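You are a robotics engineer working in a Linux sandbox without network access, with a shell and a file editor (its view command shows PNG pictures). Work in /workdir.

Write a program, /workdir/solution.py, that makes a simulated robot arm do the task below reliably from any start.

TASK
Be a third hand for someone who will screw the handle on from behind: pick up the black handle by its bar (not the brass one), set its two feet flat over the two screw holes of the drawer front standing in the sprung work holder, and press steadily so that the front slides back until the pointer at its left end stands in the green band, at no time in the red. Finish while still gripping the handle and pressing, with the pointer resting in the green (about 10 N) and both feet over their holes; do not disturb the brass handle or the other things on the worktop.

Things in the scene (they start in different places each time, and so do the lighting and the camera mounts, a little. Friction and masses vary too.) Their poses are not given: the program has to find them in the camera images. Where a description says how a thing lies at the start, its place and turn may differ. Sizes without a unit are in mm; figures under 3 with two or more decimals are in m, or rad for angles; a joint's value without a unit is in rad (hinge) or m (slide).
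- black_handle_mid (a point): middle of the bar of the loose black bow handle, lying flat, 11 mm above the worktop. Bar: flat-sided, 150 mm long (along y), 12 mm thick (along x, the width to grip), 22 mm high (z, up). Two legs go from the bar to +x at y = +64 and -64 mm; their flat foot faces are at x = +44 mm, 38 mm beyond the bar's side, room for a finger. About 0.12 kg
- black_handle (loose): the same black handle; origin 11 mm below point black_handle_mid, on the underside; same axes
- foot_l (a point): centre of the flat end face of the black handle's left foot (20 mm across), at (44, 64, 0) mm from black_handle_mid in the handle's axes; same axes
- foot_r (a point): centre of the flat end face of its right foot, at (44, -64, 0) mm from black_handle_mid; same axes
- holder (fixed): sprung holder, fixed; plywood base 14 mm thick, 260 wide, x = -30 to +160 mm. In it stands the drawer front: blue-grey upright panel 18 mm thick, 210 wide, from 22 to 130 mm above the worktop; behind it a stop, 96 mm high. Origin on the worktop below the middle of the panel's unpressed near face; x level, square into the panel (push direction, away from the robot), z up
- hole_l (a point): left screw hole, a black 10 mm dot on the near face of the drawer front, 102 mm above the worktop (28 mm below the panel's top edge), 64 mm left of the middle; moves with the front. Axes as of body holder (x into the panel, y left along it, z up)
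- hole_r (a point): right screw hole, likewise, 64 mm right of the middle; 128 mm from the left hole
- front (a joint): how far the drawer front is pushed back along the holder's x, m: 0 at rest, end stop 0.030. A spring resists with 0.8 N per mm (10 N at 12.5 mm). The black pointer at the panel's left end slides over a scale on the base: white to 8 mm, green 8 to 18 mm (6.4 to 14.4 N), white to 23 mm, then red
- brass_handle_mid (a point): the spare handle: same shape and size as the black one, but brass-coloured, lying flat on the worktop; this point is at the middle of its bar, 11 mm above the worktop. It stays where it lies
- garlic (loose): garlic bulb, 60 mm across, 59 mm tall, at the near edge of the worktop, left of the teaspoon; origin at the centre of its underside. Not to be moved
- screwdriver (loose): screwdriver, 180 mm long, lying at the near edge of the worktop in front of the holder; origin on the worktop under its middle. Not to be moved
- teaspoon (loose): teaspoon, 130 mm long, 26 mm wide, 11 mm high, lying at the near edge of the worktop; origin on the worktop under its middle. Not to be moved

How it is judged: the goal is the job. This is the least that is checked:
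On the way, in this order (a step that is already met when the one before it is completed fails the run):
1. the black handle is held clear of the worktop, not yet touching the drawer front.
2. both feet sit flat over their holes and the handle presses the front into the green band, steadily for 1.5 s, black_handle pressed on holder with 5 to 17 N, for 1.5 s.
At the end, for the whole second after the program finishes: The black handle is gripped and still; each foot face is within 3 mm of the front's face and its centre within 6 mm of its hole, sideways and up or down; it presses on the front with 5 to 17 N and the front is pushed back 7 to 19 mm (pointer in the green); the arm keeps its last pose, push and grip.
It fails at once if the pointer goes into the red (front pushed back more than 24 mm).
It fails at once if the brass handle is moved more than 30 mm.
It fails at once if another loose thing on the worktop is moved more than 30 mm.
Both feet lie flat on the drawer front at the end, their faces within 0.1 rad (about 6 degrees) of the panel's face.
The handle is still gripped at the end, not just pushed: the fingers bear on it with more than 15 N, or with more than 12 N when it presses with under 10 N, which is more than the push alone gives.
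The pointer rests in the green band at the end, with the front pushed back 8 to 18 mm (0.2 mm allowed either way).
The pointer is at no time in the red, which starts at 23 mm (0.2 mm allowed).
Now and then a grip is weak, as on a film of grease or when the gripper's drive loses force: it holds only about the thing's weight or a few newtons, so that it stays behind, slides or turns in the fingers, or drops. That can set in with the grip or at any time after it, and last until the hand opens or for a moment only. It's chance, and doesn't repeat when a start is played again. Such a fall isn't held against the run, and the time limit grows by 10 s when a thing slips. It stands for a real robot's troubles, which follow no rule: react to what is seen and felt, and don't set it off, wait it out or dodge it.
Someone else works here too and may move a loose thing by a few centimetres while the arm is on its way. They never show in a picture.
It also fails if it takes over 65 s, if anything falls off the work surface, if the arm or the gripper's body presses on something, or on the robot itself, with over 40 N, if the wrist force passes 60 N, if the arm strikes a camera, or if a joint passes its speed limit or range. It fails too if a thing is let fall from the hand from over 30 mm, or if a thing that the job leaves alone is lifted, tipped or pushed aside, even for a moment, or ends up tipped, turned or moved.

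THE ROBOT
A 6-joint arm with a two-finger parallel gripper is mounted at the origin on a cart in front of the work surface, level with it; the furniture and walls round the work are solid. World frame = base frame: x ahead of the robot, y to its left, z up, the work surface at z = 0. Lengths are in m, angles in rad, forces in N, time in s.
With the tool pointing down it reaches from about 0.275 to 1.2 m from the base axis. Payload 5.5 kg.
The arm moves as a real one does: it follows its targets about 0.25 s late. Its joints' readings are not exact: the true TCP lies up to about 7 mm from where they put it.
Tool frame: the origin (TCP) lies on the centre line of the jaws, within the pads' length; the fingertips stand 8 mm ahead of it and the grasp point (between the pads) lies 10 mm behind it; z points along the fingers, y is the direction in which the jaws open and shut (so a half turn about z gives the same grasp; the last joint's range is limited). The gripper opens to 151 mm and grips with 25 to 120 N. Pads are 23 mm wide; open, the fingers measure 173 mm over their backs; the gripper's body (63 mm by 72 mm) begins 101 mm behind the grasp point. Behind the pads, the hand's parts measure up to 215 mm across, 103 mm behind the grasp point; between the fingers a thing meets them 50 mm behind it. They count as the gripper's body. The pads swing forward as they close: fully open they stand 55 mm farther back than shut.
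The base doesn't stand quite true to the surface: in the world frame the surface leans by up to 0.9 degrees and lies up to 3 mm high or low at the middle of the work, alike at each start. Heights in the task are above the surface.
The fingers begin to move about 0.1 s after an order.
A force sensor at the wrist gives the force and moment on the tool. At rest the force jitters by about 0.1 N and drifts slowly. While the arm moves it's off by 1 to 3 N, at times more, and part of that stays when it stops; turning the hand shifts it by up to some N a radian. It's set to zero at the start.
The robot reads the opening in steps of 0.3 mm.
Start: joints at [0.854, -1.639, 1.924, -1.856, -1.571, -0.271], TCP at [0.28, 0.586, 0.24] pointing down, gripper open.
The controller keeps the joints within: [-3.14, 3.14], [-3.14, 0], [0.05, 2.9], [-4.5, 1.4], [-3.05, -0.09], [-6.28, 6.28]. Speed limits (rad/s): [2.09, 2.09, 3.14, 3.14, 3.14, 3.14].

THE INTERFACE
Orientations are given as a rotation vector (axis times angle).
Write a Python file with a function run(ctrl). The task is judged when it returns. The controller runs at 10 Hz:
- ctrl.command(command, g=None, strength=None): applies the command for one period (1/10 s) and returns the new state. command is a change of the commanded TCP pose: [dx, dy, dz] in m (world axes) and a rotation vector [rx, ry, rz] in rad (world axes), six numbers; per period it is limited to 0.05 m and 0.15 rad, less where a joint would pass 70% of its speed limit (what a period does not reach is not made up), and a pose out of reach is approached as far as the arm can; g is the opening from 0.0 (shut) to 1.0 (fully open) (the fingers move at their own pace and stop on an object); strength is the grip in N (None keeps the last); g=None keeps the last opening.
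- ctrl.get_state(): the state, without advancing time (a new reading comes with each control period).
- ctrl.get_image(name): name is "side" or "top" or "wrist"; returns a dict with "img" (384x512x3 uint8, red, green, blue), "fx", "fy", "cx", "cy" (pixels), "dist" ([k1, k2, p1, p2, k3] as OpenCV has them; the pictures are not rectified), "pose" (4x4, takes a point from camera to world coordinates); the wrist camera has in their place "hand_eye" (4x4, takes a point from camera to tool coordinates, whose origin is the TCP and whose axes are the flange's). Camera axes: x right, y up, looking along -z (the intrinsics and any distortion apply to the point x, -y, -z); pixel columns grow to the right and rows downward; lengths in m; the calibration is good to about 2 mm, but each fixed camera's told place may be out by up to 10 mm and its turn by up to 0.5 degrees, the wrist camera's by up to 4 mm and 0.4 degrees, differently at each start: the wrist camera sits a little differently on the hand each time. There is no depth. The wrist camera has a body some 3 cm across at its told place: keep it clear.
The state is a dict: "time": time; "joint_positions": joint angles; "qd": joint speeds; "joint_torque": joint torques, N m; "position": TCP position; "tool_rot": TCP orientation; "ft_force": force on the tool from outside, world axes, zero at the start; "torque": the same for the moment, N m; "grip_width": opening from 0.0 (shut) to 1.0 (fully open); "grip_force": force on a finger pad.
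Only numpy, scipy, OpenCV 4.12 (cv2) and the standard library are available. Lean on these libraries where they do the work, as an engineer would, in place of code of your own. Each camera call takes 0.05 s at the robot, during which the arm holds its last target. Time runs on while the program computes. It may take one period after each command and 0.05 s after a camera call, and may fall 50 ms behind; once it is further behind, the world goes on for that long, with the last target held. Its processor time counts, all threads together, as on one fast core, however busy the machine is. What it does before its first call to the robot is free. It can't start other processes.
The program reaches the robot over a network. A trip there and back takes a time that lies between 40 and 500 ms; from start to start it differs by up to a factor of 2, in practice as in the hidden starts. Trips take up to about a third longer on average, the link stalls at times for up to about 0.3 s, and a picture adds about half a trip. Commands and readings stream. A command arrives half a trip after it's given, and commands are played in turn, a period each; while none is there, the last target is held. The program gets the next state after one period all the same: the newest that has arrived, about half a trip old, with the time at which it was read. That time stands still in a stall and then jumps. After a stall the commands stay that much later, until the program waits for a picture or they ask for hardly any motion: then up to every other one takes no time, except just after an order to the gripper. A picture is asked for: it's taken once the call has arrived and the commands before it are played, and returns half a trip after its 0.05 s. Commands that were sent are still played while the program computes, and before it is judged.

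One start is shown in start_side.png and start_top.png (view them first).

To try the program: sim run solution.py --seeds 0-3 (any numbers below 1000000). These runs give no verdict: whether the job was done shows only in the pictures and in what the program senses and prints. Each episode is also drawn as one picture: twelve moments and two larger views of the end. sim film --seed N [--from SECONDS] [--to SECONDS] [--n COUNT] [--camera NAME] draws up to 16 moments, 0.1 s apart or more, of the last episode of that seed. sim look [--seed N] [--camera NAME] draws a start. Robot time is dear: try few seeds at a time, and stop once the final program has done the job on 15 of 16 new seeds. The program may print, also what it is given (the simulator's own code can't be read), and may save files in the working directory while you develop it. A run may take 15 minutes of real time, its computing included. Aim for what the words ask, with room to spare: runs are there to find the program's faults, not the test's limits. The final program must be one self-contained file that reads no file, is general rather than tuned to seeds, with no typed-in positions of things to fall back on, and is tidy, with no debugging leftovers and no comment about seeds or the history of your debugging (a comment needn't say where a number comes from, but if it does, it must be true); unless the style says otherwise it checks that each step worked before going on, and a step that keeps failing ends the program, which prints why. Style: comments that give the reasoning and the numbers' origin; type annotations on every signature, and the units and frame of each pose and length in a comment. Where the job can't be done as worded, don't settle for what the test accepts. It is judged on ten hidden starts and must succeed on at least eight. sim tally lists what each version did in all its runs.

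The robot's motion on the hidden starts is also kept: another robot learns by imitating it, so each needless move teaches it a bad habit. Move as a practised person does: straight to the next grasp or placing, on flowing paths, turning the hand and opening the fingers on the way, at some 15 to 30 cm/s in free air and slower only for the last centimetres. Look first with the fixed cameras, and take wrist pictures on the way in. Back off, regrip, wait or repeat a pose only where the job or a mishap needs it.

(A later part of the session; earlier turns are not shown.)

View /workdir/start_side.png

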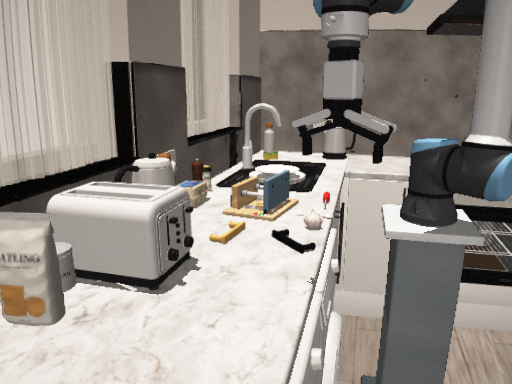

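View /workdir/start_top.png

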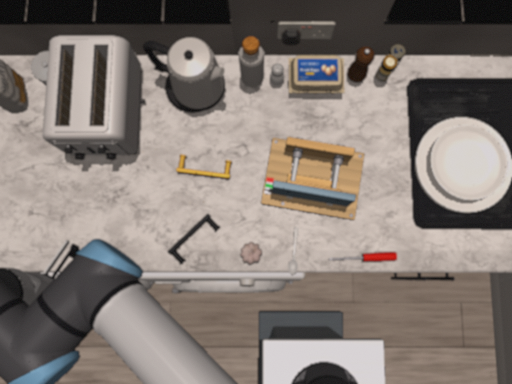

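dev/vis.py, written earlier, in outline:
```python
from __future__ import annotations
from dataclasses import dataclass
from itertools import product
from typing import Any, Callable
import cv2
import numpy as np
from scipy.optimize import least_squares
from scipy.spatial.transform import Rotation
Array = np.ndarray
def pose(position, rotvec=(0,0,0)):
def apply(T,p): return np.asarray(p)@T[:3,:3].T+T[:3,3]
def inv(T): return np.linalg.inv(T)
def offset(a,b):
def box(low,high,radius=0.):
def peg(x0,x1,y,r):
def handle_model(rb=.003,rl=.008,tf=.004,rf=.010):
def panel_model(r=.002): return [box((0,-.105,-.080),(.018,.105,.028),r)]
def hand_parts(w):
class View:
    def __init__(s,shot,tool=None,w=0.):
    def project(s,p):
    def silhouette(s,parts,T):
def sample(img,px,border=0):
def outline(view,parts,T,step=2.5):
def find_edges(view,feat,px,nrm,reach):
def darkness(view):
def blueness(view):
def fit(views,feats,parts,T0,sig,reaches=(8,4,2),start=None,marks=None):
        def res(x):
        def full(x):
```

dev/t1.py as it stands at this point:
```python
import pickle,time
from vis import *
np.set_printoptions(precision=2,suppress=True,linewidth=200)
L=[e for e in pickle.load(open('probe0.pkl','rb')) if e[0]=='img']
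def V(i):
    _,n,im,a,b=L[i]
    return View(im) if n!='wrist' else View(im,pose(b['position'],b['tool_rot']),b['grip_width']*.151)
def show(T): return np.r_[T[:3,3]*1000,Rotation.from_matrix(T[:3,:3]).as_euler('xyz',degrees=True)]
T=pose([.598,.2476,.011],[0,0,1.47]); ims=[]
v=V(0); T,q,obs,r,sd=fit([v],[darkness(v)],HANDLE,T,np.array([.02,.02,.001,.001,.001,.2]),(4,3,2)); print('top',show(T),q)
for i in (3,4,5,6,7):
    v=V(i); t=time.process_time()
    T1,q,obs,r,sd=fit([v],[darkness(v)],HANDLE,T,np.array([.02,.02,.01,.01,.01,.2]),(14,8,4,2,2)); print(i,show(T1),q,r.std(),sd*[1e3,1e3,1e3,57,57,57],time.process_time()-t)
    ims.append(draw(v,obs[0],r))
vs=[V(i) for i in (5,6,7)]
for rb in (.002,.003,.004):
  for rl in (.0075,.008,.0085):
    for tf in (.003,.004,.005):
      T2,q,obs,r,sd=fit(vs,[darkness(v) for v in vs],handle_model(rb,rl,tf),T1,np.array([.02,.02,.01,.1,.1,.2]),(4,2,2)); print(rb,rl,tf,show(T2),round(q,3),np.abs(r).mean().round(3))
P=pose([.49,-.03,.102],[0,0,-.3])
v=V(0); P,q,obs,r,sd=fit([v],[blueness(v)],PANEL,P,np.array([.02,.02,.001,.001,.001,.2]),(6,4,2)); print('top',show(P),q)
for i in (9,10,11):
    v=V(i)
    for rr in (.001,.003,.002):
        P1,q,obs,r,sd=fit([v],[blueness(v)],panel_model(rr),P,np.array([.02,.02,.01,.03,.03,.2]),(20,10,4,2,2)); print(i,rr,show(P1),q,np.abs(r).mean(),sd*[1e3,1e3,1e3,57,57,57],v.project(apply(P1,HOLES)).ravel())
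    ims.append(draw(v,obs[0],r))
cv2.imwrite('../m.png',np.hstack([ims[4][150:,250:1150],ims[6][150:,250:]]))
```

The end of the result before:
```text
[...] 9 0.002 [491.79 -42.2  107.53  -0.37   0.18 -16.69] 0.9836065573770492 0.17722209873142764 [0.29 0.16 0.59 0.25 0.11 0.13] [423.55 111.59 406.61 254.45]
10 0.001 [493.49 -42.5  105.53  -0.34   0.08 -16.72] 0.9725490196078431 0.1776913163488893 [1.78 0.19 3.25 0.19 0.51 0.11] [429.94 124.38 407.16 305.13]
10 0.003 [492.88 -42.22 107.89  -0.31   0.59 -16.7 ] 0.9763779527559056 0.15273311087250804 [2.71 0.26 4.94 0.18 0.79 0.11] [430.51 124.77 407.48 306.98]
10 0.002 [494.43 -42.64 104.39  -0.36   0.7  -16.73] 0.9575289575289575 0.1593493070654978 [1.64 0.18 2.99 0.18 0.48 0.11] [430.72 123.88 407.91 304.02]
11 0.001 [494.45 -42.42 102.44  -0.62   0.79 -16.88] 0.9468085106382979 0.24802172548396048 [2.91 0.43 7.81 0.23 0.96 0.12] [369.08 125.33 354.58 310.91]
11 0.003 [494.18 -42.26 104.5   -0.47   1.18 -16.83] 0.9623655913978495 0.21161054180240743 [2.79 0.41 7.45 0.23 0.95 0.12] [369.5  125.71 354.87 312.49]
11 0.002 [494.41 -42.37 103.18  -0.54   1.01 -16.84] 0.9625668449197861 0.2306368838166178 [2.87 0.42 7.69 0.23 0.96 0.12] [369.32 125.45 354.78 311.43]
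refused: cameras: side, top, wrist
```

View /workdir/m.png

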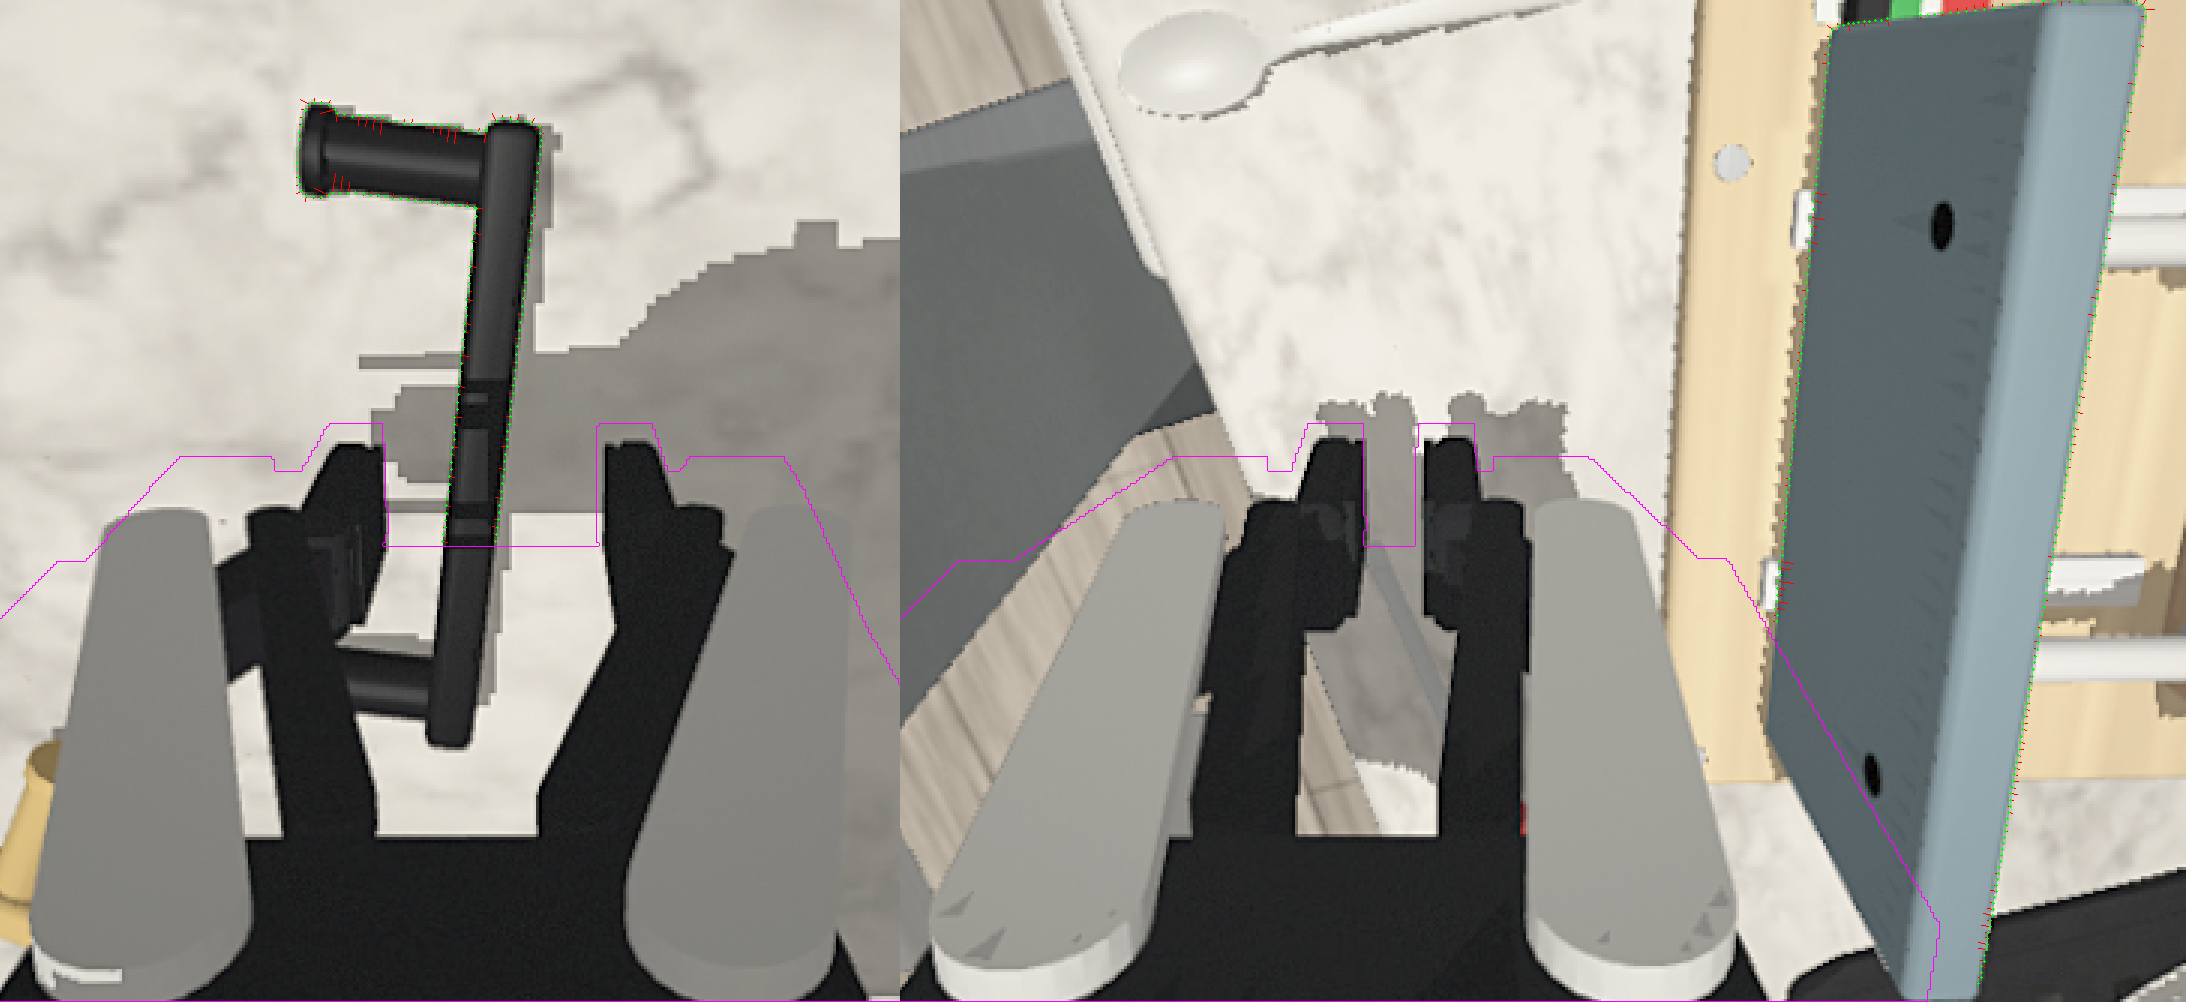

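```bash
cd /workdir/dev; cat > t2.py <<'E'
import pickle
from vis import *
np.set_printoptions(precision=2,suppress=True,linewidth=200)
A=pickle.load(open('probe0.pkl','rb')); L=[e for e in A if e[0]=='img']
ims=[]
for i in (6,11):
    v=View(L[i][2],np.eye(4),.03)
    y,z=np.meshgrid(np.arange(-.07,.07,.0002),np.arange(.02,-.16,-.0002))
    im=sample(v.rgb,v.project(np.dstack([0*y+.012,y,z])))
    im=(255*(im/255)**.5).astype(np.uint8)[:,:,::-1].copy()
    for k in range(0,900,50): cv2.line(im,(0,k),(700,k),(0,0,255),1); cv2.putText(im,str(20-k//5),(0,k+12),0,.45,(255,0,0))
    for k in range(0,700,50): cv2.line(im,(k,0),(k,900),(0,0,255),1); cv2.putText(im,str(k//5-70),(k,890),0,.45,(0,255,0))
    ims.append(im)
cv2.imwrite('../m.png',np.hstack(ims))
# lag model
cs=[];t=[];p=[]
for e in A[3:]:
    if e[0]!='cmd': break
    cs.append(e[1][0]);t.append(e[3]['time']);p.append(e[3]['position'][0]-0.28027578)
t+= [3.0,3.2667]; p+=[L[3][4]['position'][0]-.28027578,L[4][4]['position'][0]-.28027578]
from scipy.signal import lfilter
def sim(x,tt):
    T=np.arange(0,4,.001); u=np.interp(T-x[0],.7333+2*.072+.1*np.arange(21),np.r_[0,np.cumsum(cs)])
    for tau in x[1:]:
        a=np.exp(-.001/tau); u=lfilter([1-a],[1,-a],u)
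    return np.interp(tt,T,u)
s=least_squares(lambda x:(sim(x,t)-p)*1000,[.05,.13,.05]); print(s.x*1000,s.fun)
print('pic',sim(s.x,[2.7333+.144,3+.144])+.28028)
E
python3 t2.py
```

View /workdir/m.png

```text
[ 66.02 145.28  19.8 ] [-0.01  0.   -0.1  -0.07  0.05  0.15  0.24  0.23  0.15  0.03 -0.07 -0.16 -0.19 -0.21 -0.17 -0.12 -0.01  0.1   0.19  0.24  0.21 -0.1 ]
pic [0.58 0.6 ]
```

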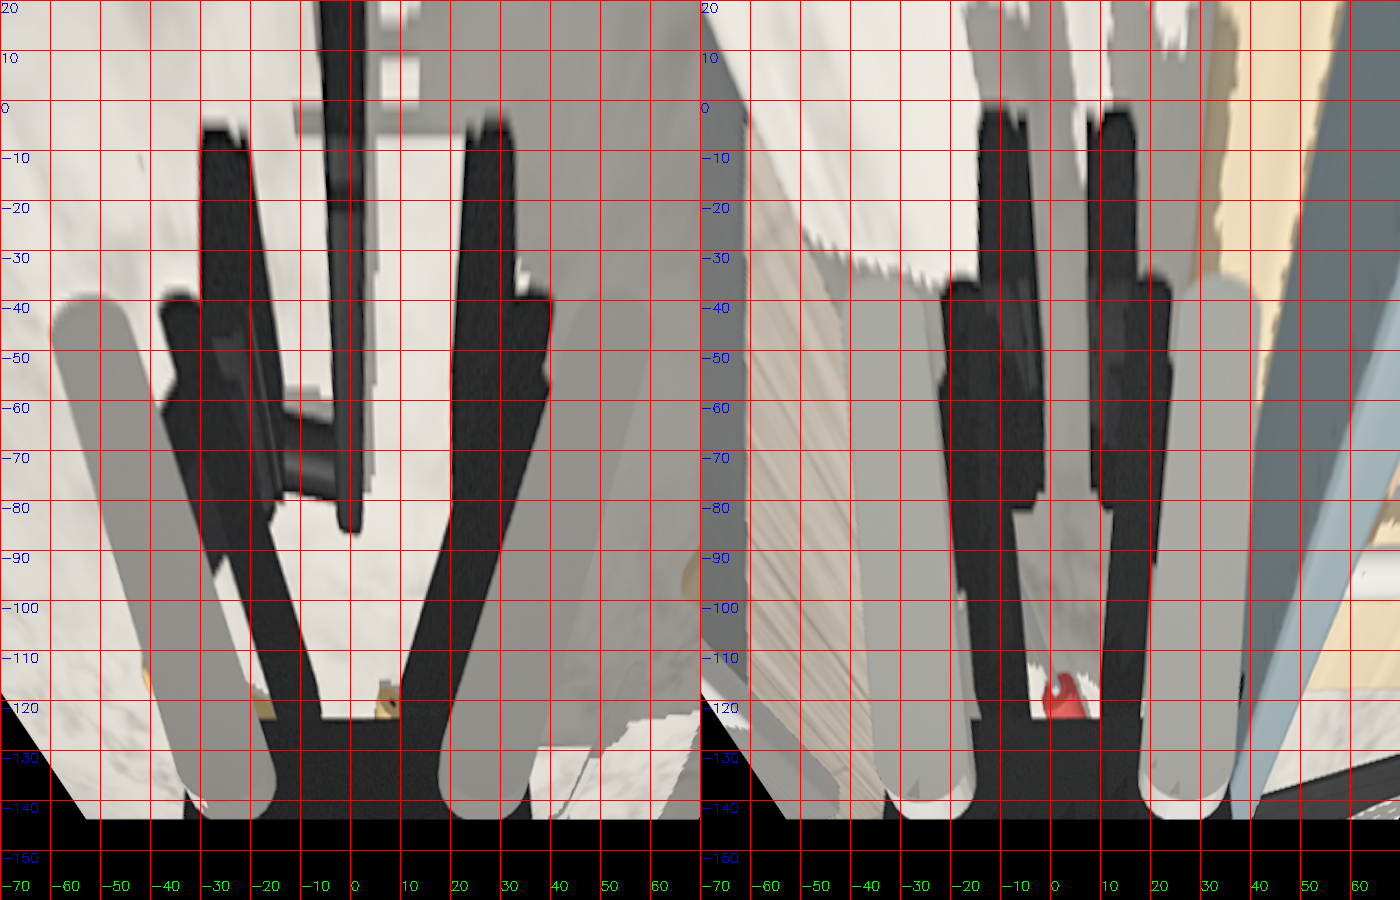

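```bash
cd /workdir; cat > solution.py <<'E'
"""Pick up the black handle and press its feet over the holes of the sprung drawer front.

The top camera finds handle and holder roughly. The wrist camera then measures the handle in the
fingers and the holes in the front. Both are seen by one camera with the hand turned alike, so the
errors of the camera's mount and of the joints' readings drop out of their difference.

Lengths are in m, angles in rad, forces in N. A pose is a 4x4 matrix that takes points from the
thing's own frame to the world (base) frame, unless its comment names another frame. The frames:
  tool:   origin at the TCP, z along the fingers, y across the jaws, wrist camera on the +x side
  handle: origin in the middle of the bar, x along the legs, y along the bar, z up
  front:  origin on the unpressed near face midway between the holes, x into the panel, z up
"""
from __future__ import annotations

from dataclasses import dataclass
from itertools import product
from typing import Any, Callable, Iterator, Sequence

import cv2
import numpy as np
from scipy.interpolate import BSpline
from scipy.optimize import least_squares
from scipy.spatial.transform import Rotation

cv2.setNumThreads(1)  # all threads count as one core, so more would only add overhead

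Array = np.ndarray
Vector = Sequence[float] | Array

# From the task's description.
PERIOD = 0.1          # s per command
FULL_OPENING = 0.151  # m between the pads at g = 1
BAR_WIDTH = 0.012     # m, handle x
BAR_HEIGHT = 0.011    # m, middle of the lying bar above the worktop
FOOT_REACH = 0.044    # m, handle x of the foot faces
HOLE_HEIGHT = 0.102   # m above the worktop
SPRING = 800.0        # N/m
PUSH = 0.013          # m, front x: the middle of the green band (8 to 18 mm), 10.4 N

# Choices.
OPENING = 0.034       # m: 11 mm of play on each side of the bar, yet slim beside other things
STRENGTH = 60.0       # N: far above the 10 N push that tries to part the jaws
FIRM = 25.0           # N: the gripper's least setting, so a pad force below it is a weak grip
GRIP_RISE = 0.004     # m, TCP above the bar's middle: the tips clear the worktop by 7 mm
HOVER = 0.065         # m above the grasp: the tips are still above the 59 mm garlic
STANDOFF = 0.105      # m, bar to front: from much nearer the hand hides the far hole
CLEARANCE = 0.035     # m kept from the holder: the top camera may misplace it by some 25 mm
SPEED = 0.26          # m/s in free air
ACCELERATION = 0.6    # m/s^2
TURN_RADIUS = 0.19    # m of path that a rad of turn counts for: 1.37 rad/s, the limit being 1.5
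ATTEMPTS = 5          # grasps before giving up
DEADLINE = 56.0       # s: a fresh grasp begun later would not end within the 65 s


class Mishap(Exception):
    """A step went wrong in a way that a fresh grasp may cure."""


class WeakGrip(Mishap):
    """The handle is still between the fingers, but not held well enough to go on."""


class Failure(Exception):
    """The job cannot go on."""


# ---------------------------------------------------------------- geometry

def pose(position: Vector, rotvec: Vector = (0.0, 0.0, 0.0)) -> Array:
    """Pose from a position (m) and a rotation vector (rad), both in the parent frame."""
    matrix = np.eye(4)
    matrix[:3, :3] = cv2.Rodrigues(np.asarray(rotvec, float))[0]
    matrix[:3, 3] = position
    return matrix


def apply(frame: Array, points: Array) -> Array:
    """Take points (m) from a frame to its parent."""
    return points @ frame[:3, :3].T + frame[:3, 3]


def relative(frame: Array, other: Array) -> Array:
    """The pose `other` as seen in `frame`; both are given in the same parent frame."""
    return np.linalg.inv(frame) @ other


def raised(frame: Array, height: float) -> Array:
    """A pose moved up by `height` (m, world z)."""
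    return pose((0.0, 0.0, height)) @ frame


def heading(frame: Array) -> float:
    """Direction of a pose's x axis about world z (rad)."""
    return float(np.arctan2(frame[1, 0], frame[0, 0]))


def box(low: Vector, high: Vector, radius: float = 0.0) -> Array:
    """Vertices of the box between two corners (m), its edges rounded by `radius` (m)."""
    corners = np.array(list(product(*zip(np.add(low, radius), np.subtract(high, radius)))))
    if not radius:
        return corners
    signs = np.array(list(product((-1, 1), repeat=3)))
    fan = np.array([d for d in product(range(3), repeat=3) if max(d) == 2], float)
    fan /= np.linalg.norm(fan, axis=1, keepdims=True)
    return (corners[:, None] + radius * signs[:, None] * fan).reshape(-1, 3)


def peg(start: float, end: float, y: float, radius: float) -> Array:
    """Vertices of a cylinder along x, from `start` to `end`, with its axis at (y, 0); all in m."""
    angle = np.linspace(0.0, 2 * np.pi, 32, endpoint=False)
    ring = np.c_[y + radius * np.cos(angle), radius * np.sin(angle)]
    return np.vstack([np.insert(ring, 0, x, axis=1) for x in (start, end)])


def hand_outline(opening: float) -> Array:
    """Outline of the hand as the wrist camera sees it (m, tool frame) at an opening (m).

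    Traced from wrist pictures on the plane of the pads' near edges, x = 12 mm.
    """
    pad = opening / 2
    half = np.array([(0.0, -0.124), (0.009, -0.124), (max(pad - 0.002, 0.011), -0.082),
                     (pad - 0.002, -0.080), (pad - 0.001, 0.004), (pad + 0.013, 0.004),
                     (pad + 0.013, -0.031), (pad + 0.039, -0.031), (pad + 0.039, -0.050),
                     (0.038, -0.150), (0.0, -0.150)])
    return np.insert(np.vstack([half, half[::-1] * (-1, 1)]), 0, 0.012, axis=1)


# Shapes as lists of convex parts (m, own frame). The sizes are the task's, except the rounding of
# the edges, the legs' radius and the feet's thickness, which were fitted to wrist pictures.
HANDLE = [box((-0.006, -0.075, -0.011), (0.006, 0.075, 0.011), 0.003),
          *(peg(0.004, 0.040, y, 0.008) for y in (0.064, -0.064)),
          *(peg(0.040, FOOT_REACH, y, 0.010) for y in (0.064, -0.064))]
PANEL = [box((0.0, -0.105, -0.080), (0.018, 0.105, 0.028), 0.003)]
HOLES = np.array([(0.0, 0.064, 0.0), (0.0, -0.064, 0.0)])  # m, front frame
FEET = HOLES + (FOOT_REACH, 0.0, 0.0)                      # m, handle frame
BASE = box((-0.030, -0.130, -0.102), (0.160, 0.130, -0.088))  # m, front frame
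# What to keep clear of (m, front frame): the panel, and the springs and stop behind it.
OBSTACLES = [PANEL[0], box((0.018, -0.105, -0.102), (0.160, 0.105, -0.006))]
# Points that stand for the handle (m, handle frame) and the hand (m, tool frame) in that check.
HANDLE_HULL = np.array(list(product((-0.006, FOOT_REACH), np.linspace(-0.075, 0.075, 7), (-0.011,))))
HAND_HULL = np.array([(x, side * y, z) for x in (-0.012, 0.012) for side in (-1, 1)
                      for y, z in ((0.028, 0.008), (0.053, -0.038), (0.047, -0.080), (0.040, -0.120))])
# The two grasps, half a turn apart (tool pose in the handle frame): jaws across the bar.
GRASPS = [pose((0.0, 0.0, GRIP_RISE), np.pi * np.array((1.0, side, 0.0)) / np.sqrt(2))
          for side in (1, -1)]


# ---------------------------------------------------------------- pictures

class View:
    """An undistorted picture together with the place it was taken from."""

    def __init__(self, shot: dict[str, Any], tool: Array | None = None, opening: float = 0.0) -> None:
        """A wrist picture needs the tool's pose (world) and the opening (m) at that moment."""
        lens = np.array([(shot["fx"], 0, shot["cx"]), (0, shot["fy"], shot["cy"]), (0, 0, 1)])
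        self.rgb = cv2.undistort(shot["img"], lens, np.asarray(shot["dist"])).astype(np.float32)
        self.value = np.maximum(np.maximum(self.rgb[..., 0], self.rgb[..., 1]), self.rgb[..., 2])
        self.tool = tool
        camera = np.asarray(shot["pose"]) if tool is None else tool @ shot["hand_eye"]
        self.matrix = lens @ np.linalg.inv(camera @ np.diag((1.0, -1.0, -1.0, 1.0)))[:3]
        self.hidden = np.zeros(self.value.shape, np.uint8)  # 1 where the hand is in the way
        if tool is not None:
            cv2.fillPoly(self.hidden, [np.int32(self.project(apply(tool, hand_outline(opening))))], 1)

    def project(self, points: Array) -> Array:
        """Pixels (column, row) of points (m, world)."""
        rays = points @ self.matrix[:, :3].T + self.matrix[:, 3]
        return rays[..., :2] / rays[..., 2:]

    def level_plane(self, height: float) -> Array:
        """Homography from (x, y) on the level plane at `height` (m, world) to pixels."""
        return np.c_[self.matrix[:, :2], self.matrix[:, 2] * height + self.matrix[:, 3]]

    def locate(self, pixels: Array, height: float) -> Array:
        """World (x, y) in m at which the pixels' rays meet the level plane at `height` (m)."""
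        return cv2.perspectiveTransform(np.float64(pixels)[None], np.linalg.inv(self.level_plane(height)))[0]

    def silhouette(self, shape: list[Array], frame: Array) -> Array:
        """Mask of the pixels that a shape covers at the pose `frame` (world)."""
        mask = np.zeros_like(self.hidden)
        for part in shape:
            hull = cv2.convexHull(np.int32(16 * self.project(apply(frame, part))))
            cv2.fillConvexPoly(mask, hull, 1, shift=4)
        return mask

    def darkness(self) -> Array:
        """1 on black things, 0 on the worktop, even in shadow (some 45% of its lit level)."""
        black, white = np.percentile(self.value[8:-8:4, 8:-8:4], (3, 85))
        return np.float32(np.clip((0.42 - (self.value - black) / (white - black)) / 0.24, 0, 1))

    def tint(self) -> Array:
        """Blue minus red as a share of their sum, the pale worktop being taken as neutral."""
        rgb, value = self.rgb[::4, ::4], self.value[::4, ::4]
        chroma = rgb[value > np.percentile(value, 60)]
        white = np.median(chroma, axis=0)
        red, blue = self.rgb[..., 0] / white[0], self.rgb[..., 2] / white[2]
        return (blue - red) / (blue + red + 0.1)

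    def blueness(self) -> Array:
        """1 on the blue-grey front, 0 on worktop, wood and steel."""
        return np.clip((self.tint() - 0.03) / 0.08, 0, 1)


def sample(image: Array, pixels: Array, outside: float = 0.0) -> Array:
    """Interpolated values of an image at pixels (column, row) held in the last axis."""
    grid = np.float32(pixels).reshape(len(pixels), -1, 2)
    values = cv2.remap(image, grid, None, cv2.INTER_LINEAR, borderValue=outside)
    return values.reshape(pixels.shape[:-1] + image.shape[2:])


class Plan:
    """A square patch of a picture redrawn as seen from straight above, for template matching."""

    def __init__(self, view: View, centre: Array, radius: float, cell: float) -> None:
        """`centre` is world (x, y); it, the half width `radius` and the `cell` size are in m."""
        self.view, self.cell, self.size = view, cell, int(2 * radius / cell)
        self.to_world = np.array([(cell, 0, centre[0] - radius), (0, cell, centre[1] - radius), (0, 0, 1)])

    def redraw(self, image: Array, height: float) -> Array:
        """The image of things that lie at `height` (m, world z); 0 where nothing is seen."""
        return cv2.warpPerspective(np.float32(image * (1 - self.view.hidden)),
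                                   self.view.level_plane(height) @ self.to_world,
                                   (self.size, self.size), flags=cv2.INTER_LINEAR | cv2.WARP_INVERSE_MAP)

    def template(self, shape: list[Array], yaw: float) -> Array:
        """Weights that give the mean on a shape's footprint, turned by `yaw`, less that round it."""
        half = int(max(np.linalg.norm(part[:, :2], axis=1).max() for part in shape) / self.cell) + 5
        inside = np.zeros((2 * half + 1, 2 * half + 1), np.uint8)
        turn = pose((0, 0, 0), (0, 0, yaw))
        for part in shape:
            cells = apply(turn, part)[:, :2] / self.cell + half
            cv2.fillConvexPoly(inside, cv2.convexHull(np.int32(16 * cells)), 1, shift=4)
        around = cv2.dilate(inside, np.ones((9, 9))) - cv2.dilate(inside, np.ones((3, 3)))
        return np.float32(inside / inside.sum() - around / around.sum())

    def match(self, layers: list[tuple[Array, list[Array]]], yaws: Array, height: float) -> tuple[Array, float]:
        """Level pose (world, at `height` m) at which the shapes best match their layers; score to 1."""
        best, found = -np.inf, np.eye(4)
        for yaw in yaws:
            scores = sum(cv2.filter2D(layer, -1, self.template(shape, yaw), borderType=cv2.BORDER_CONSTANT)
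                         for layer, shape in layers) / len(layers)
            _, score, _, cell = cv2.minMaxLoc(scores)
            if score > best:
                best, found = score, pose((*(self.to_world @ (*cell, 1))[:2], height), (0, 0, yaw))
        return found, best


def outline(view: View, shape: list[Array], frame: Array) -> tuple[Array, Array]:
    """Visible points on a shape's outline (m, own frame) and its outward normals in the picture."""
    points, normals = [], []
    for part in shape:
        pixels = view.project(apply(frame, part))
        ring = cv2.convexHull(np.float32(pixels), returnPoints=False).ravel()
        ring = np.r_[ring, ring[0]]
        sides = np.diff(pixels[ring], axis=0)
        lengths = np.linalg.norm(sides, axis=1)
        arc = np.r_[0.0, np.cumsum(lengths)]
        stops = np.arange(1.0, arc[-1], 2.0)  # a point every 2 px
        side = np.searchsorted(arc, stops) - 1
        points.append(np.column_stack([np.interp(stops, arc, axis) for axis in part[ring].T]))
        normals.append(sides[side][:, ::-1] * (1, -1) / lengths[side, None])
    points, normals = np.vstack(points), np.vstack(normals)
    pixels = view.project(apply(frame, points))
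    covered = view.silhouette(shape, frame) | view.hidden
    seen = (sample(covered, pixels + 2.5 * normals, 1) == 0) & (sample(view.hidden, pixels, 1) == 0)
    return points[seen], normals[seen]


def find_edges(view: View, inside: Array, pixels: Array, normals: Array, reach: float) -> tuple[Array, Array]:
    """Edge pixels within `reach` px along the normals, and which of them are real.

    The fall of the `inside` map picks the edge, so that shadows are passed over; the colour
    gradient round it then places the edge to a fraction of a pixel.
    """
    steps = np.arange(-reach - 2.0, reach + 2.1, 0.5)
    lines = pixels[:, None] + steps[:, None] * normals[:, None]
    profile = sample(inside, lines, np.nan)
    fall = np.nan_to_num(profile[:, 2:-6] - profile[:, 6:-2])
    best = np.argmax(fall * (1 - 0.3 * (steps[4:-4] / reach) ** 2), axis=1)  # nearer is likelier
    window = best[:, None] + np.arange(1, 7)
    gradient = np.sum(np.diff(sample(view.rgb, lines), axis=1) ** 2, axis=2) + 1e-6
    shift = np.average(steps[window] + 0.25, weights=np.take_along_axis(gradient, window, 1), axis=1)
    return pixels + shift[:, None] * normals, fall[np.arange(len(best)), best] > 0.3


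@dataclass
class Fit:
    """A shape fitted to a picture."""
    pose: Array     # world
    support: float  # share of the visible outline that lies within 1 px of an edge


def fit_shape(view: View, inside: Array, shape: list[Array], prior: Array, spread: Vector,
              reaches: Vector, dots: Sequence[tuple[Array, Array]] = ()) -> Fit:
    """Move a shape from the pose `prior` (world) until its outline lies on the picture's edges.

    `spread` is how far the prior may be out along and about its own axes (m, rad). Edges are sought
    anew within each of the `reaches` (px). `dots` pairs points (m, own frame) with their pixels.
    """
    def placed(change: Array) -> Array:
        return prior @ pose(change[:3], change[3:])

    def misses(change: Array) -> Array:
        return np.sum((view.project(apply(placed(change), points)) - edges) * normals, axis=1)

    def residuals(change: Array) -> Array:
        miss, scale = misses(change), reach / 4
        # A Cauchy loss on the edges alone: stray ones must not pull, the prior and the dots must.
        robust = np.sign(miss) * scale * np.sqrt(np.log1p((miss / scale) ** 2))
        marks = [4.0 * (view.project(apply(placed(change), point)) - pixel) for point, pixel in dots]
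        return np.concatenate([robust, change / spread, *marks])

    change = np.zeros(6)
    for reach in reaches:
        points, normals = outline(view, shape, placed(change))
        expected = len(points)
        if expected < 40:
            return Fit(prior, 0.0)
        edges, real = find_edges(view, inside, view.project(apply(placed(change), points)), normals, reach)
        points, normals, edges = points[real], normals[real], edges[real]
        change = least_squares(residuals, change, x_scale=[0.001] * 3 + [0.01] * 3,
                               method="lm", xtol=1e-3, ftol=1e-3).x
    return Fit(placed(change), float(np.sum(np.abs(misses(change)) < 1.0) / expected))


def whole_plan(view: View) -> Plan:
    """A plan of all the worktop that a fixed camera sees, in 4 mm cells."""
    rows, columns = view.value.shape
    middle, side = view.locate(np.array([(columns / 2, rows / 2), (0, rows / 2)]), 0.0)
    return Plan(view, middle, float(np.linalg.norm(side - middle)), 0.004)


def spot_handle(plan: Plan) -> tuple[Array, float]:
    """Rough pose (world) of the best match for the lying black handle, and its score."""
    value = plan.redraw(plan.view.value, BAR_HEIGHT)
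    # Dark against its surroundings and under 35 mm wide: that leaves out brass and broad shadows.
    width = int(0.035 / plan.cell) | 1
    ground = cv2.morphologyEx(value, cv2.MORPH_CLOSE, np.ones((width, width)))
    thin = np.clip((ground - value) / (0.7 * ground + 15), 0, 1)
    thin *= plan.redraw(np.ones_like(plan.view.value), BAR_HEIGHT) > 0.99
    return plan.match([(thin, HANDLE)], np.radians(np.arange(-180, 180, 6)), BAR_HEIGHT)


def spot_front(plan: Plan) -> tuple[Array, float]:
    """Pose (world) of the front in the top picture, as a blue strip on a wooden base; its score."""
    view = plan.view
    wood = np.clip((-view.tint() - 0.08) / 0.08, 0, 1)
    layers = [(plan.redraw(view.blueness(), HOLE_HEIGHT), PANEL), (plan.redraw(wood, 0.014), [BASE])]
    rough, score = plan.match(layers, np.radians(np.arange(-60, 61, 6)), HOLE_HEIGHT)  # x points away
    spread = (0.02, 0.02, 0.001, 0.001, 0.001, 0.1)
    return fit_shape(view, view.blueness(), PANEL, rough, spread, (6, 4, 2)).pose, score


def find_lying_handle(view: View, near: Array, radius: float) -> Array | None:
    """Pose (world) of the handle in a wrist picture, within `radius` (m) of `near` (m, world)."""
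    rough, score = spot_handle(Plan(view, near, radius + 0.08, 0.003))
    if score < 0.2:
        return None
    dark = view.darkness()
    level = fit_shape(view, dark, HANDLE, rough, (0.02, 0.02, 0.01, 0.01, 0.01, 0.2), (12, 6, 3, 2))
    if level.support > 0.85:
        return level.pose
    # After a fall it may lean on something.
    leaning = fit_shape(view, dark, HANDLE, rough, (0.02, 0.02, 0.015, 0.15, 0.3, 0.2), (16, 10, 6, 3, 2))
    best = leaning if leaning.support > level.support + 0.08 else level
    return best.pose if best.support > 0.65 else None


def find_held_handle(view: View, held: Array, tilt: float) -> Array | None:
    """Pose of the gripped handle (tool frame), given the one expected (tool frame).

    The flat pads fix it to within the camera's own error, except that it can slide along the pads
    and turn about their normal, by about `tilt` (rad).
    """
    spread = (0.004, 0.010, 0.008, tilt, 0.007, 0.010)
    fit = fit_shape(view, view.darkness(), HANDLE, view.tool @ held, spread, (12, 6, 3, 2))
    return relative(view.tool, fit.pose) if fit.support > 0.5 else None


def find_hole(view: View, expected: Array) -> Array | None:
    """Pixel at the middle of the black dot near the pixel `expected`, if it is in plain view."""
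    grid = np.round(expected) + np.dstack(np.meshgrid(np.arange(-10, 11), np.arange(-16, 17)))
    value = sample(view.value, grid)
    depth = np.clip(1 - value / (np.median(value) + 1e-6), 0, 1)
    count, labels, stats, middles = cv2.connectedComponentsWithStats(np.uint8(depth > 0.45))
    for label in sorted(range(1, count), key=lambda n: np.linalg.norm(middles[n] - (10, 16))):
        left, top, width, height, area = stats[label]
        if area >= 12 and left > 0 and top > 0 and left + width < 21 and top + height < 33:
            weights = depth * cv2.dilate(np.uint8(labels == label), np.ones((3, 3)))
            return np.average(grid.reshape(-1, 2), weights=weights.ravel(), axis=0)
    return None


def find_front(view: View, rough: Array) -> tuple[Array, int] | None:
    """Pose (world) of the front in a wrist picture and the number of holes seen on it."""
    blue = view.blueness()
    # Slide the expected silhouette over the picture first: `rough` (world) may be 60 px out.
    evidence = np.pad((blue - 0.5) * (1 - view.hidden), 60)
    scores = cv2.matchTemplate(np.float32(evidence), np.float32(view.silhouette(PANEL, rough)), cv2.TM_CCORR)
    pixel = view.project(rough[:3, 3]) + cv2.minMaxLoc(scores)[3] - 60
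    start = pose((*view.locate(pixel[None], rough[2, 3])[0], rough[2, 3]), (0, 0, heading(rough)))
    spread = (0.02, 0.02, 0.01, 0.015, 0.015, 0.1)  # the worktop leans by up to 0.016 rad
    fit = fit_shape(view, blue, PANEL, start, spread, (16, 8, 4))
    pixels = [find_hole(view, expected) for expected in view.project(apply(fit.pose, HOLES))]
    dots = [(hole, pixel) for hole, pixel in zip(HOLES, pixels) if pixel is not None]
    fit = fit_shape(view, blue, PANEL, fit.pose, spread, (4, 2), dots)
    return (fit.pose, len(dots)) if fit.support > 0.6 else None


# ---------------------------------------------------------------- motion

def to_poses(course: Array) -> Array:
    """Poses (world) from rows of x, y, z (m) and yaw, pitch, roll (rad)."""
    poses = np.tile(np.eye(4), (len(course), 1, 1))
    poses[:, :3, :3] = Rotation.from_euler("ZYX", course[:, 3:]).as_matrix()
    poses[:, :3, 3] = course[:, :3]
    return poses


def curve(controls: Array, count: int) -> Array:
    """Rows along the smooth curve that joins the end rows and cuts the corners at the others."""
    degree = min(2, len(controls) - 1)
    knots = np.r_[[0.0] * degree, np.linspace(0, 1, len(controls) - degree + 1), [1.0] * degree]
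    return BSpline(knots, controls, degree)(np.linspace(0, 1, count))


def gaps(poses: Array, hull: Array, front: Array) -> Array:
    """For each tool pose (world), the distance (m) from the points `hull` (tool frame) to the holder."""
    local = relative(front, poses)
    points = hull @ local[:, :3, :3].transpose(0, 2, 1) + local[:, None, :3, 3]
    beyond = [np.maximum(np.maximum(part.min(0) - points, points - part.max(0)), 0) for part in OBSTACLES]
    return np.linalg.norm(beyond, axis=-1).min(axis=(0, 2))


class Arm:
    """The robot: keeps track of the commanded pose and plays smooth paths."""

    def __init__(self, ctrl: Any) -> None:
        self.ctrl = ctrl
        self.state = ctrl.get_state()
        self.target = self.measured()     # commanded tool pose, world
        self.recent = np.zeros((10, 6))   # the last commands (m, rad, world), newest first
        self.opening: float | None = None  # ordered opening, m

    def measured(self) -> Array:
        """Tool pose (world) by the newest reading."""
        return pose(self.state["position"], self.state["tool_rot"])

    def width(self) -> float:
        """Opening (m) by the newest reading."""
        return self.state["grip_width"] * FULL_OPENING

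    def step(self, goal: Array) -> None:
        """Command the tool pose `goal` (world) for one period."""
        turn = Rotation.from_matrix(goal[:3, :3] @ self.target[:3, :3].T).as_rotvec()
        change = np.r_[goal[:3, 3] - self.target[:3, 3], turn]
        g = None if self.opening is None else self.opening / FULL_OPENING
        self.state = self.ctrl.command(change, g=g, strength=STRENGTH)
        self.target, self.recent = goal, np.vstack([change, self.recent[:-1]])

    def hold(self, periods: int, watch: Callable[[], None] | None = None) -> None:
        """Keep the target; `watch` is called after each period and may raise."""
        for _ in range(periods):
            self.step(self.target)
            if watch:
                watch()

    def look(self) -> View:
        """Take a wrist picture, allowing for how far the arm still trails its target."""
        # The picture is taken as the last command ends. By the arm's measured response (0.09 s dead
        # time, 0.145 s time constant) all of that command is still to come, 0.66 of the one before,
        # and half as much again of each earlier one.
        lag = np.r_[1.0, 0.66 * 0.5 ** np.arange(len(self.recent) - 1)] @ self.recent
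        tool = pose(self.target[:3, 3] - lag[:3], -lag[3:])
        tool[:3, :3] = tool[:3, :3] @ self.target[:3, :3]
        shot = self.ctrl.get_image("wrist")
        self.state = self.ctrl.get_state()
        self.recent = np.vstack([np.zeros((2, 6)), self.recent[:-2]])  # the call took about 2 periods
        return View(shot, tool, self.width())

    def course(self, waypoints: list[Array]) -> Array:
        """Rows of x, y, z (m), yaw, pitch, roll (rad), world, from the target through tool poses."""
        poses = np.array([self.target, *waypoints])
        angles = np.unwrap(Rotation.from_matrix(poses[:, :3, :3]).as_euler("ZYX"), axis=0)
        # Pointing down, the last joint turns against the yaw and with the swing round the base.
        # Go the long way round if the short one ends within 0.5 rad of its limit.
        bearing = np.arctan2(poses[:, 1, 3], poses[:, 0, 3])
        joint = self.state["joint_positions"][5] - (angles[:, 0] - angles[0, 0]) + bearing - bearing[0]
        if abs(joint[-1]) > 5.8:
            angles[np.abs(angles[:, 0] - angles[0, 0]) > 0.01, 0] += np.sign(joint[-1]) * 2 * np.pi
        return np.c_[poses[:, :3, 3], angles]

    def play(self, controls: Array, speed: float = SPEED, creep: float = 0.0,
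             watch: Callable[[], None] | None = None) -> None:
        """Run the curve of `controls` (rows as from `course`), the last `creep` m at 35 mm/s."""
        rows = curve(controls, 200)
        moves = np.diff(rows, axis=0)
        lengths = np.maximum(np.linalg.norm(moves[:, :3], axis=1),
                             TURN_RADIUS * np.linalg.norm(moves[:, 3:], axis=1)) + 1e-9
        done = np.cumsum(lengths) - lengths / 2
        left = lengths.sum() - done
        speeds = np.minimum(np.sqrt(2 * ACCELERATION * np.minimum(done, left)), speed)
        speeds = np.minimum(speeds, np.sqrt(0.035 ** 2 + 2 * ACCELERATION * np.maximum(left - creep, 0)))
        times = np.r_[0.0, np.cumsum(lengths / speeds)]
        ticks = np.linspace(0, times[-1], int(np.ceil(times[-1] / PERIOD)) + 1)[1:]
        for goal in to_poses(np.column_stack([np.interp(ticks, times, column) for column in rows.T])):
            self.step(goal)
            if watch:
                watch()

    def travel(self, leave: list[Array], arrive: list[Array], hull: Array, front: Array,
               creep: float = 0.0, watch: Callable[[], None] | None = None) -> None:
        """Go by the tool poses `leave` and `arrive` (world), bending the way between round the holder.

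        `hull` (m, tool frame) is what must stay clear; `front` is the front's pose (world).
        """
        rows = self.course(leave + arrive)
        split = len(leave) + 1
        bends = sorted(product(np.arange(0, 0.16, 0.025), repeat=2), key=lambda bend: np.hypot(*bend))
        ends = gaps(to_poses(rows[[0, -1]]), hull, front)
        wanted = min(CLEARANCE, ends.min() - 0.002)
        widest, chosen = -1.0, rows
        for back, up in bends:
            via = rows[split - 1:split + 1].mean(axis=0)
            via[:3] += (0, 0, up) - back * front[:3, 0]
            controls = np.insert(rows, split, via, axis=0)
            gap = gaps(to_poses(curve(controls, 30)), hull, front).min()
            if gap > widest:
                widest, chosen = gap, controls
            if gap >= wanted:
                break
        if widest <= 0.0:
            raise Failure("there is no clear way round the holder")
        self.play(chosen, creep=creep, watch=watch)


# ---------------------------------------------------------------- the job

class Job:
    """The steps of the job and what is known between them."""

    def __init__(self, ctrl: Any) -> None:
        self.arm = Arm(ctrl)
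        self.home = self.arm.target  # tool pose (world) that leaves the top camera a clear view
        self.front = np.eye(4)       # pose of the unpressed front, world
        self.handle = np.eye(4)      # where the handle lies or was last felt, world
        self.rest = np.eye(4)        # where it was first picked up, a free place to lay it, world
        self.held = np.eye(4)        # pose of the gripped handle, tool frame
        self.weak = 0                # readings in a row with too little pad force

    def say(self, text: str) -> None:
        print(f"{self.arm.state['time']:5.1f} s  {text}")

    def survey(self, with_front: bool) -> None:
        """Find the handle, and the front if asked, with the top camera."""
        for _ in range(3):
            plan = whole_plan(View(self.arm.ctrl.get_image("top")))
            self.handle, score = spot_handle(plan)
            if with_front:
                self.front, front_score = spot_front(plan)
                score = min(score, front_score)
            if score > 0.25:
                return
        raise Failure("the top camera does not show the black handle and the holder")

    def grasp_pose(self) -> Array:
        """Tool pose (world) on the handle: of the two grasps the one that needs less turning."""
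        return max((self.handle @ grasp for grasp in GRASPS),
                   key=lambda tool: tool[:3, 0] @ self.arm.target[:3, 0])

    def reach(self) -> None:
        """Bring the open fingers round the bar, looking on the way in case it has been moved."""
        arm = self.arm
        arm.opening = OPENING
        for _ in range(4):
            aim = self.grasp_pose()
            hover = aim @ pose((0, 0, -HOVER))
            height = arm.target[2, 3] - hover[2, 3]
            arm.travel([], [raised(hover, height / 2), hover] if height > 0.04 else [hover], HAND_HULL, self.front)
            arm.hold(1)
            found = find_lying_handle(arm.look(), self.handle[:3, 3], 0.08)
            if found is None:
                raise Mishap("the handle is not where it was expected")
            self.handle = found
            grasp = self.grasp_pose()
            shift = relative(aim, grasp)
            # From farther aside the fingers hide too much of it, and the way down would be a swerve.
            if np.linalg.norm(shift[:2, 3]) < 0.025 and abs(heading(shift)) < 0.3:
                break
            self.say("the handle has moved")
        else:
            raise Mishap("the handle keeps moving")
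        line = [grasp @ pose((0, 0, -height)) for height in (0.04, 0.02, 0.0)]
        arm.play(arm.course(line), speed=0.15, creep=0.004)

    def grip(self) -> None:
        """Close the fingers and measure how the handle lies in them."""
        arm = self.arm
        arm.hold(2)  # the arm trails by 0.25 s and must be down before the pads meet the bar
        arm.opening = 0.0
        arm.hold(4)
        view = arm.look()
        for _ in range(6):
            if arm.state["grip_force"] > FIRM:
                break
            arm.hold(1)
        self.weak = 0
        if abs(arm.width() - BAR_WIDTH) > 0.003:
            raise Mishap(f"the fingers closed to {1000 * arm.width():.0f} mm, not on the bar")
        if arm.state["grip_force"] < FIRM:
            raise Mishap("the fingers do not grip firmly")
        # It still lies as it did, which fixes its tilt to within the worktop's lean.
        held = find_held_handle(view, relative(view.tool, self.handle), 0.012)
        if held is None or held[2, 3] > 0.011:  # less than 8 mm of the bar between the pads
            raise Mishap("the handle does not sit well in the fingers")
        self.held, self.rest = held, self.handle

    def feel_handle(self) -> None:
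        """Check that the bar is still between the pads, and note where it is."""
        if self.arm.width() < BAR_WIDTH - 0.004:
            raise Mishap("the handle has slipped out of the fingers")
        self.handle = self.arm.measured() @ self.held

    def feel_grip(self) -> None:
        """Check that the handle is still gripped firmly."""
        self.feel_handle()
        self.weak = self.weak + 1 if self.arm.state["grip_force"] < FIRM else 0
        if self.weak >= 4:
            raise WeakGrip("the grip has lost its force")

    def see_grip(self, view: View) -> None:
        """Measure the handle in the fingers again; a small shift is allowed for, a slide is not."""
        self.feel_grip()
        held = find_held_handle(view, self.held, 0.05)
        if held is None:
            raise WeakGrip("the handle has turned in the fingers")
        slip = np.linalg.norm(apply(held, FEET) - apply(self.held, FEET), axis=1).max()
        if slip > 0.0015:  # less is the measurement's own scatter
            self.held = held
        if slip > 0.004:
            raise WeakGrip(f"the handle has slid by {1000 * slip:.0f} mm in the fingers")

    def hull(self) -> Array:
        """Points (m, tool frame) that stand for the hand and the handle in it."""
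        return np.vstack([HAND_HULL, apply(self.held, HANDLE_HULL)])

    def facing(self, push: float, rise: float = 0.0) -> Array:
        """Tool pose (world) with the feet `push` m beyond the unpressed face, `rise` m over the holes."""
        return self.front @ pose((push - FOOT_REACH, 0, rise)) @ np.linalg.inv(self.held)

    def standoff(self) -> Array:
        """Tool pose (world) from which both holes are seen; 12 mm of extra height widens the view."""
        return self.facing(FOOT_REACH - STANDOFF, 0.012)

    def carry(self) -> None:
        """Lift the handle and swing it round in front of the panel."""
        arm = self.arm
        arm.travel([arm.target @ pose((0, 0, -0.11))], [self.standoff()], self.hull(), self.front,
                   watch=self.feel_grip)

    def aim(self) -> None:
        """Measure the holes and the handle in one wrist picture."""
        arm = self.arm
        for _ in range(3):
            arm.hold(3, self.feel_grip)  # the arm glides to within about 3 mm of its target
            view = arm.look()
            self.see_grip(view)
            found = find_front(view, self.front)
            if found is not None:
                self.front, holes = found
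                if holes == 2:
                    return
                arm.play(arm.course([self.standoff()]), watch=self.feel_grip)
        raise Failure("the wrist camera does not show the front with both its holes")

    def press(self) -> bool:
        """Set the feet on the holes and hold the front in the green; False if they missed."""
        arm = self.arm
        unloaded = np.array(arm.state["ft_force"])  # N, world: the sensor's offset and the weight

        def force() -> float:
            return float((unloaded - arm.state["ft_force"]) @ self.front[:3, 0])

        def watch() -> None:
            self.feel_grip()
            if force() > 16.0:  # the red starts at 18.4 N
                raise WeakGrip("the front resists more than its spring should")

        line = [self.facing(push) for push in (-0.03, -0.012, PUSH)]
        arm.play(arm.course(line), speed=0.12, creep=PUSH + 0.004, watch=watch)
        arm.hold(19, watch)  # 1.5 s, and time for the arm to arrive
        view = arm.look()
        self.see_grip(view)
        # The top of the panel is seen from straight above, which shows how far it has gone back.
        spread = (0.005, 0.005, 0.001, 0.002, 0.002, 0.005)
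        panel = fit_shape(view, view.blueness(), PANEL, self.front @ pose((PUSH, 0, 0)), spread, (12, 6, 3, 2))
        push = relative(self.front, panel.pose)[0, 3]
        miss = np.abs(apply(relative(panel.pose, view.tool @ self.held), FEET) - HOLES).max(axis=0)
        self.say(f"front back {1000 * push:.1f} mm, {force():.1f} N, feet off by {np.round(1000 * miss, 1)} mm")
        return bool(panel.support > 0.5 and abs(push - PUSH) < 0.0035 and miss[0] < 0.0025
                    and miss[1:].max() < 0.004 and abs(force() - SPRING * push) < 4.5)

    def back_off(self) -> None:
        """Draw the feet straight back from the front, if they are near it."""
        arm = self.arm
        place = relative(self.front, arm.target)[:3, 3]
        if -0.09 < place[0] < 0.0 and abs(place[1]) < 0.03:
            away = pose((-STANDOFF - place[0]) * self.front[:3, 0]) @ arm.target
            arm.play(arm.course([away]), speed=0.15, watch=self.feel_handle)

    def fit_handle(self) -> None:
        """Aim and press until the feet are seen to sit on the holes."""
        for _ in range(3):
            self.aim()
            if self.press():
                return
            self.back_off()
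        raise Failure("the feet keep missing the holes or the pointer the green")

    def lay_down(self) -> None:
        """Put a badly held handle back where it came from, to grip it afresh."""
        arm = self.arm
        self.back_off()
        down = raised(self.rest, 0.003) @ np.linalg.inv(self.held)
        above = raised(down, np.clip(arm.target[2, 3] - down[2, 3], 0.02, 0.11))
        arm.travel([], [above, down], self.hull(), self.front, creep=0.01, watch=self.feel_handle)
        arm.hold(3)
        self.handle = self.rest

    def lookouts(self) -> Iterator[float]:
        """Move to ever wider views of the lost handle; yields the radius (m) worth searching."""
        arm = self.arm
        if arm.target[2, 3] < HOVER:
            arm.play(arm.course([arm.target @ pose((0, 0, arm.target[2, 3] - HOVER - 0.015))]))
        yield 0.12
        high = pose((*self.handle[:2, 3], 0.24), (0, 0, heading(arm.target))) @ pose((0, 0, 0), (np.pi, 0, 0))
        arm.travel([], [high], HAND_HULL, self.front)
        yield 0.2

    def find_again(self) -> None:
        """Open the fingers and look for the handle, nearby first and with the top camera last."""
        arm = self.arm
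        arm.opening = OPENING
        arm.hold(3)
        for radius in self.lookouts():
            arm.hold(3)
            found = find_lying_handle(arm.look(), self.handle[:3, 3], radius)
            if found is not None:
                self.handle = found
                return
        arm.travel([], [self.home], HAND_HULL, self.front)
        self.survey(with_front=False)

    def attempt(self) -> None:
        """One go at the job, from a handle that lies at a known place."""
        self.reach()
        self.grip()
        try:
            self.carry()
            self.fit_handle()
        except WeakGrip as trouble:
            self.say(f"{trouble}: laying it down")
            self.lay_down()
            raise

    def complete(self) -> None:
        """Do the job, grasping afresh after each mishap."""
        self.survey(with_front=True)
        for remaining in reversed(range(ATTEMPTS)):
            try:
                self.attempt()
                return
            except Mishap as mishap:
                self.say(str(mishap))
                if not remaining or self.arm.state["time"] > DEADLINE:
                    raise Failure(f"out of tries or time; last of all {mishap}") from mishap
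                self.find_again()


def run(ctrl: Any) -> None:
    """Entry point; on success it returns with the arm still gripping and pressing."""
    job = Job(ctrl)
    try:
        job.complete()
        job.say("done: the handle is held on the holes with the pointer in the green")
    except Failure as failure:
        job.say(f"stopped: {failure}")
E
cat > dev/t3.py <<'E'
import sys,pickle,time; sys.path.insert(0,'..')
from solution import *
np.set_printoptions(precision=2,suppress=True,linewidth=200)
L=[e for e in pickle.load(open('probe0.pkl','rb')) if e[0]=='img']
def V(i):
    _,n,im,a,b=L[i]
    return View(im) if n!='wrist' else View(im,pose(b['position'],b['tool_rot']),b['grip_width']*.151)
def show(T): return np.r_[T[:3,3]*1000,Rotation.from_matrix(T[:3,:3]).as_euler('xyz',degrees=True)]
for f in [None,'../start_top.png']+[f'../pics/look_{i}.png' for i in range(6,14)]:
    sh=dict(L[0][2])
    if f: sh['img']=cv2.imread(f)[:,:,::-1].copy()
    t=time.process_time(); p=whole_plan(View(sh)); h,s=spot_handle(p); t1=time.process_time(); F,s2=spot_front(p)
    print(show(h),round(s,2),show(F),round(s2,2),round(t1-t,2),round(time.process_time()-t1,2))
    if not f: H0,F0=h,F
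for i in (5,6,7):
    t=time.process_time(); v=V(i); print(i,show(find_lying_handle(v,H0[:3,3],.08)),time.process_time()-t,spot_handle(Plan(v,H0[:3,3],.16,.003))[1])
for i in (9,10,11):
    t=time.process_time(); v=V(i); F,n=find_front(v,F0); print(i,show(F),n,time.process_time()-t,[ (find_hole(v,p)-p) if find_hole(v,p) is not None else None for p in v.project(apply(F,HOLES))])
E
cd dev; python3 t3.py
```

```text
[601.49 250.1   11.     0.     0.    84.  ] 0.71 [494.69 -39.14 101.89  -0.    -0.01 -16.88] 0.8 0.39 0.28
[ 437.49  378.1    11.      0.      0.   -138.  ] 0.68 [530.15  54.31 101.93   0.    -0.01  -9.92] 0.78 0.39 0.29
[601.49 250.1   11.     0.     0.    84.  ] 0.71 [494.68 -39.16 101.89  -0.    -0.01 -16.89] 0.8 0.39 0.27
[ 637.49  386.1    11.      0.      0.   -168.  ] 0.75 [552.89 108.08 101.88   0.    -0.02  16.86] 0.8 0.38 0.27
[645.49 270.1   11.     0.     0.   -96.  ] 0.72 [544.64  12.73 101.87   0.    -0.02 -12.12] 0.8 0.39 0.28
[597.49 290.1   11.     0.     0.   -24.  ] 0.66 [557.62 -45.61 101.84  -0.    -0.02   4.34] 0.79 0.4 0.28
[569.49 286.1   11.     0.     0.    -6.  ] 0.73 [545.81  41.54 101.81   0.    -0.02 -12.64] 0.76 0.38 0.28
[553.49 242.1   11.     0.     0.   114.  ] 0.65 [629.77  48.22 101.89   0.    -0.02  -6.23] 0.62 0.38 0.27
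[ 593.49  370.1    11.      0.      0.   -150.  ] 0.6 [632.98 -50.95 101.96   0.    -0.    -5.32] 0.61 0.37 0.28
[537.49 274.1   11.     0.     0.    84.  ] 0.68 [506.87   3.07 101.89   0.    -0.02  -8.47] 0.78 0.39 0.27
5 [594.53 252.19  17.69  -0.01   0.01  83.25] 0.083812365 0.802839457988739
6 [594.82 251.6   16.99   0.35   0.11  83.24] 0.08506243599999941 0.7463163137435913
7 [594.96 251.3   16.89   0.52   0.34  83.24] 0.08533110599999993 0.7224034667015076
9 [491.39 -42.05 108.9   -0.33   0.44 -16.68] 2 0.03295996499999987 [array([-0.1 ,  0.01]), array([-0.13,  0.07])]
10 [492.39 -42.1  108.79  -0.33   0.45 -16.71] 2 0.029313413000000565 [array([-0.09, -0.14]), array([-0.22,  0.15])]
11 [493.   -42.22 107.64  -0.26   0.79 -16.69] 2 0.028176261999998786 [array([-0.04,  0.24]), array([ 0.22, -0.04])]
```

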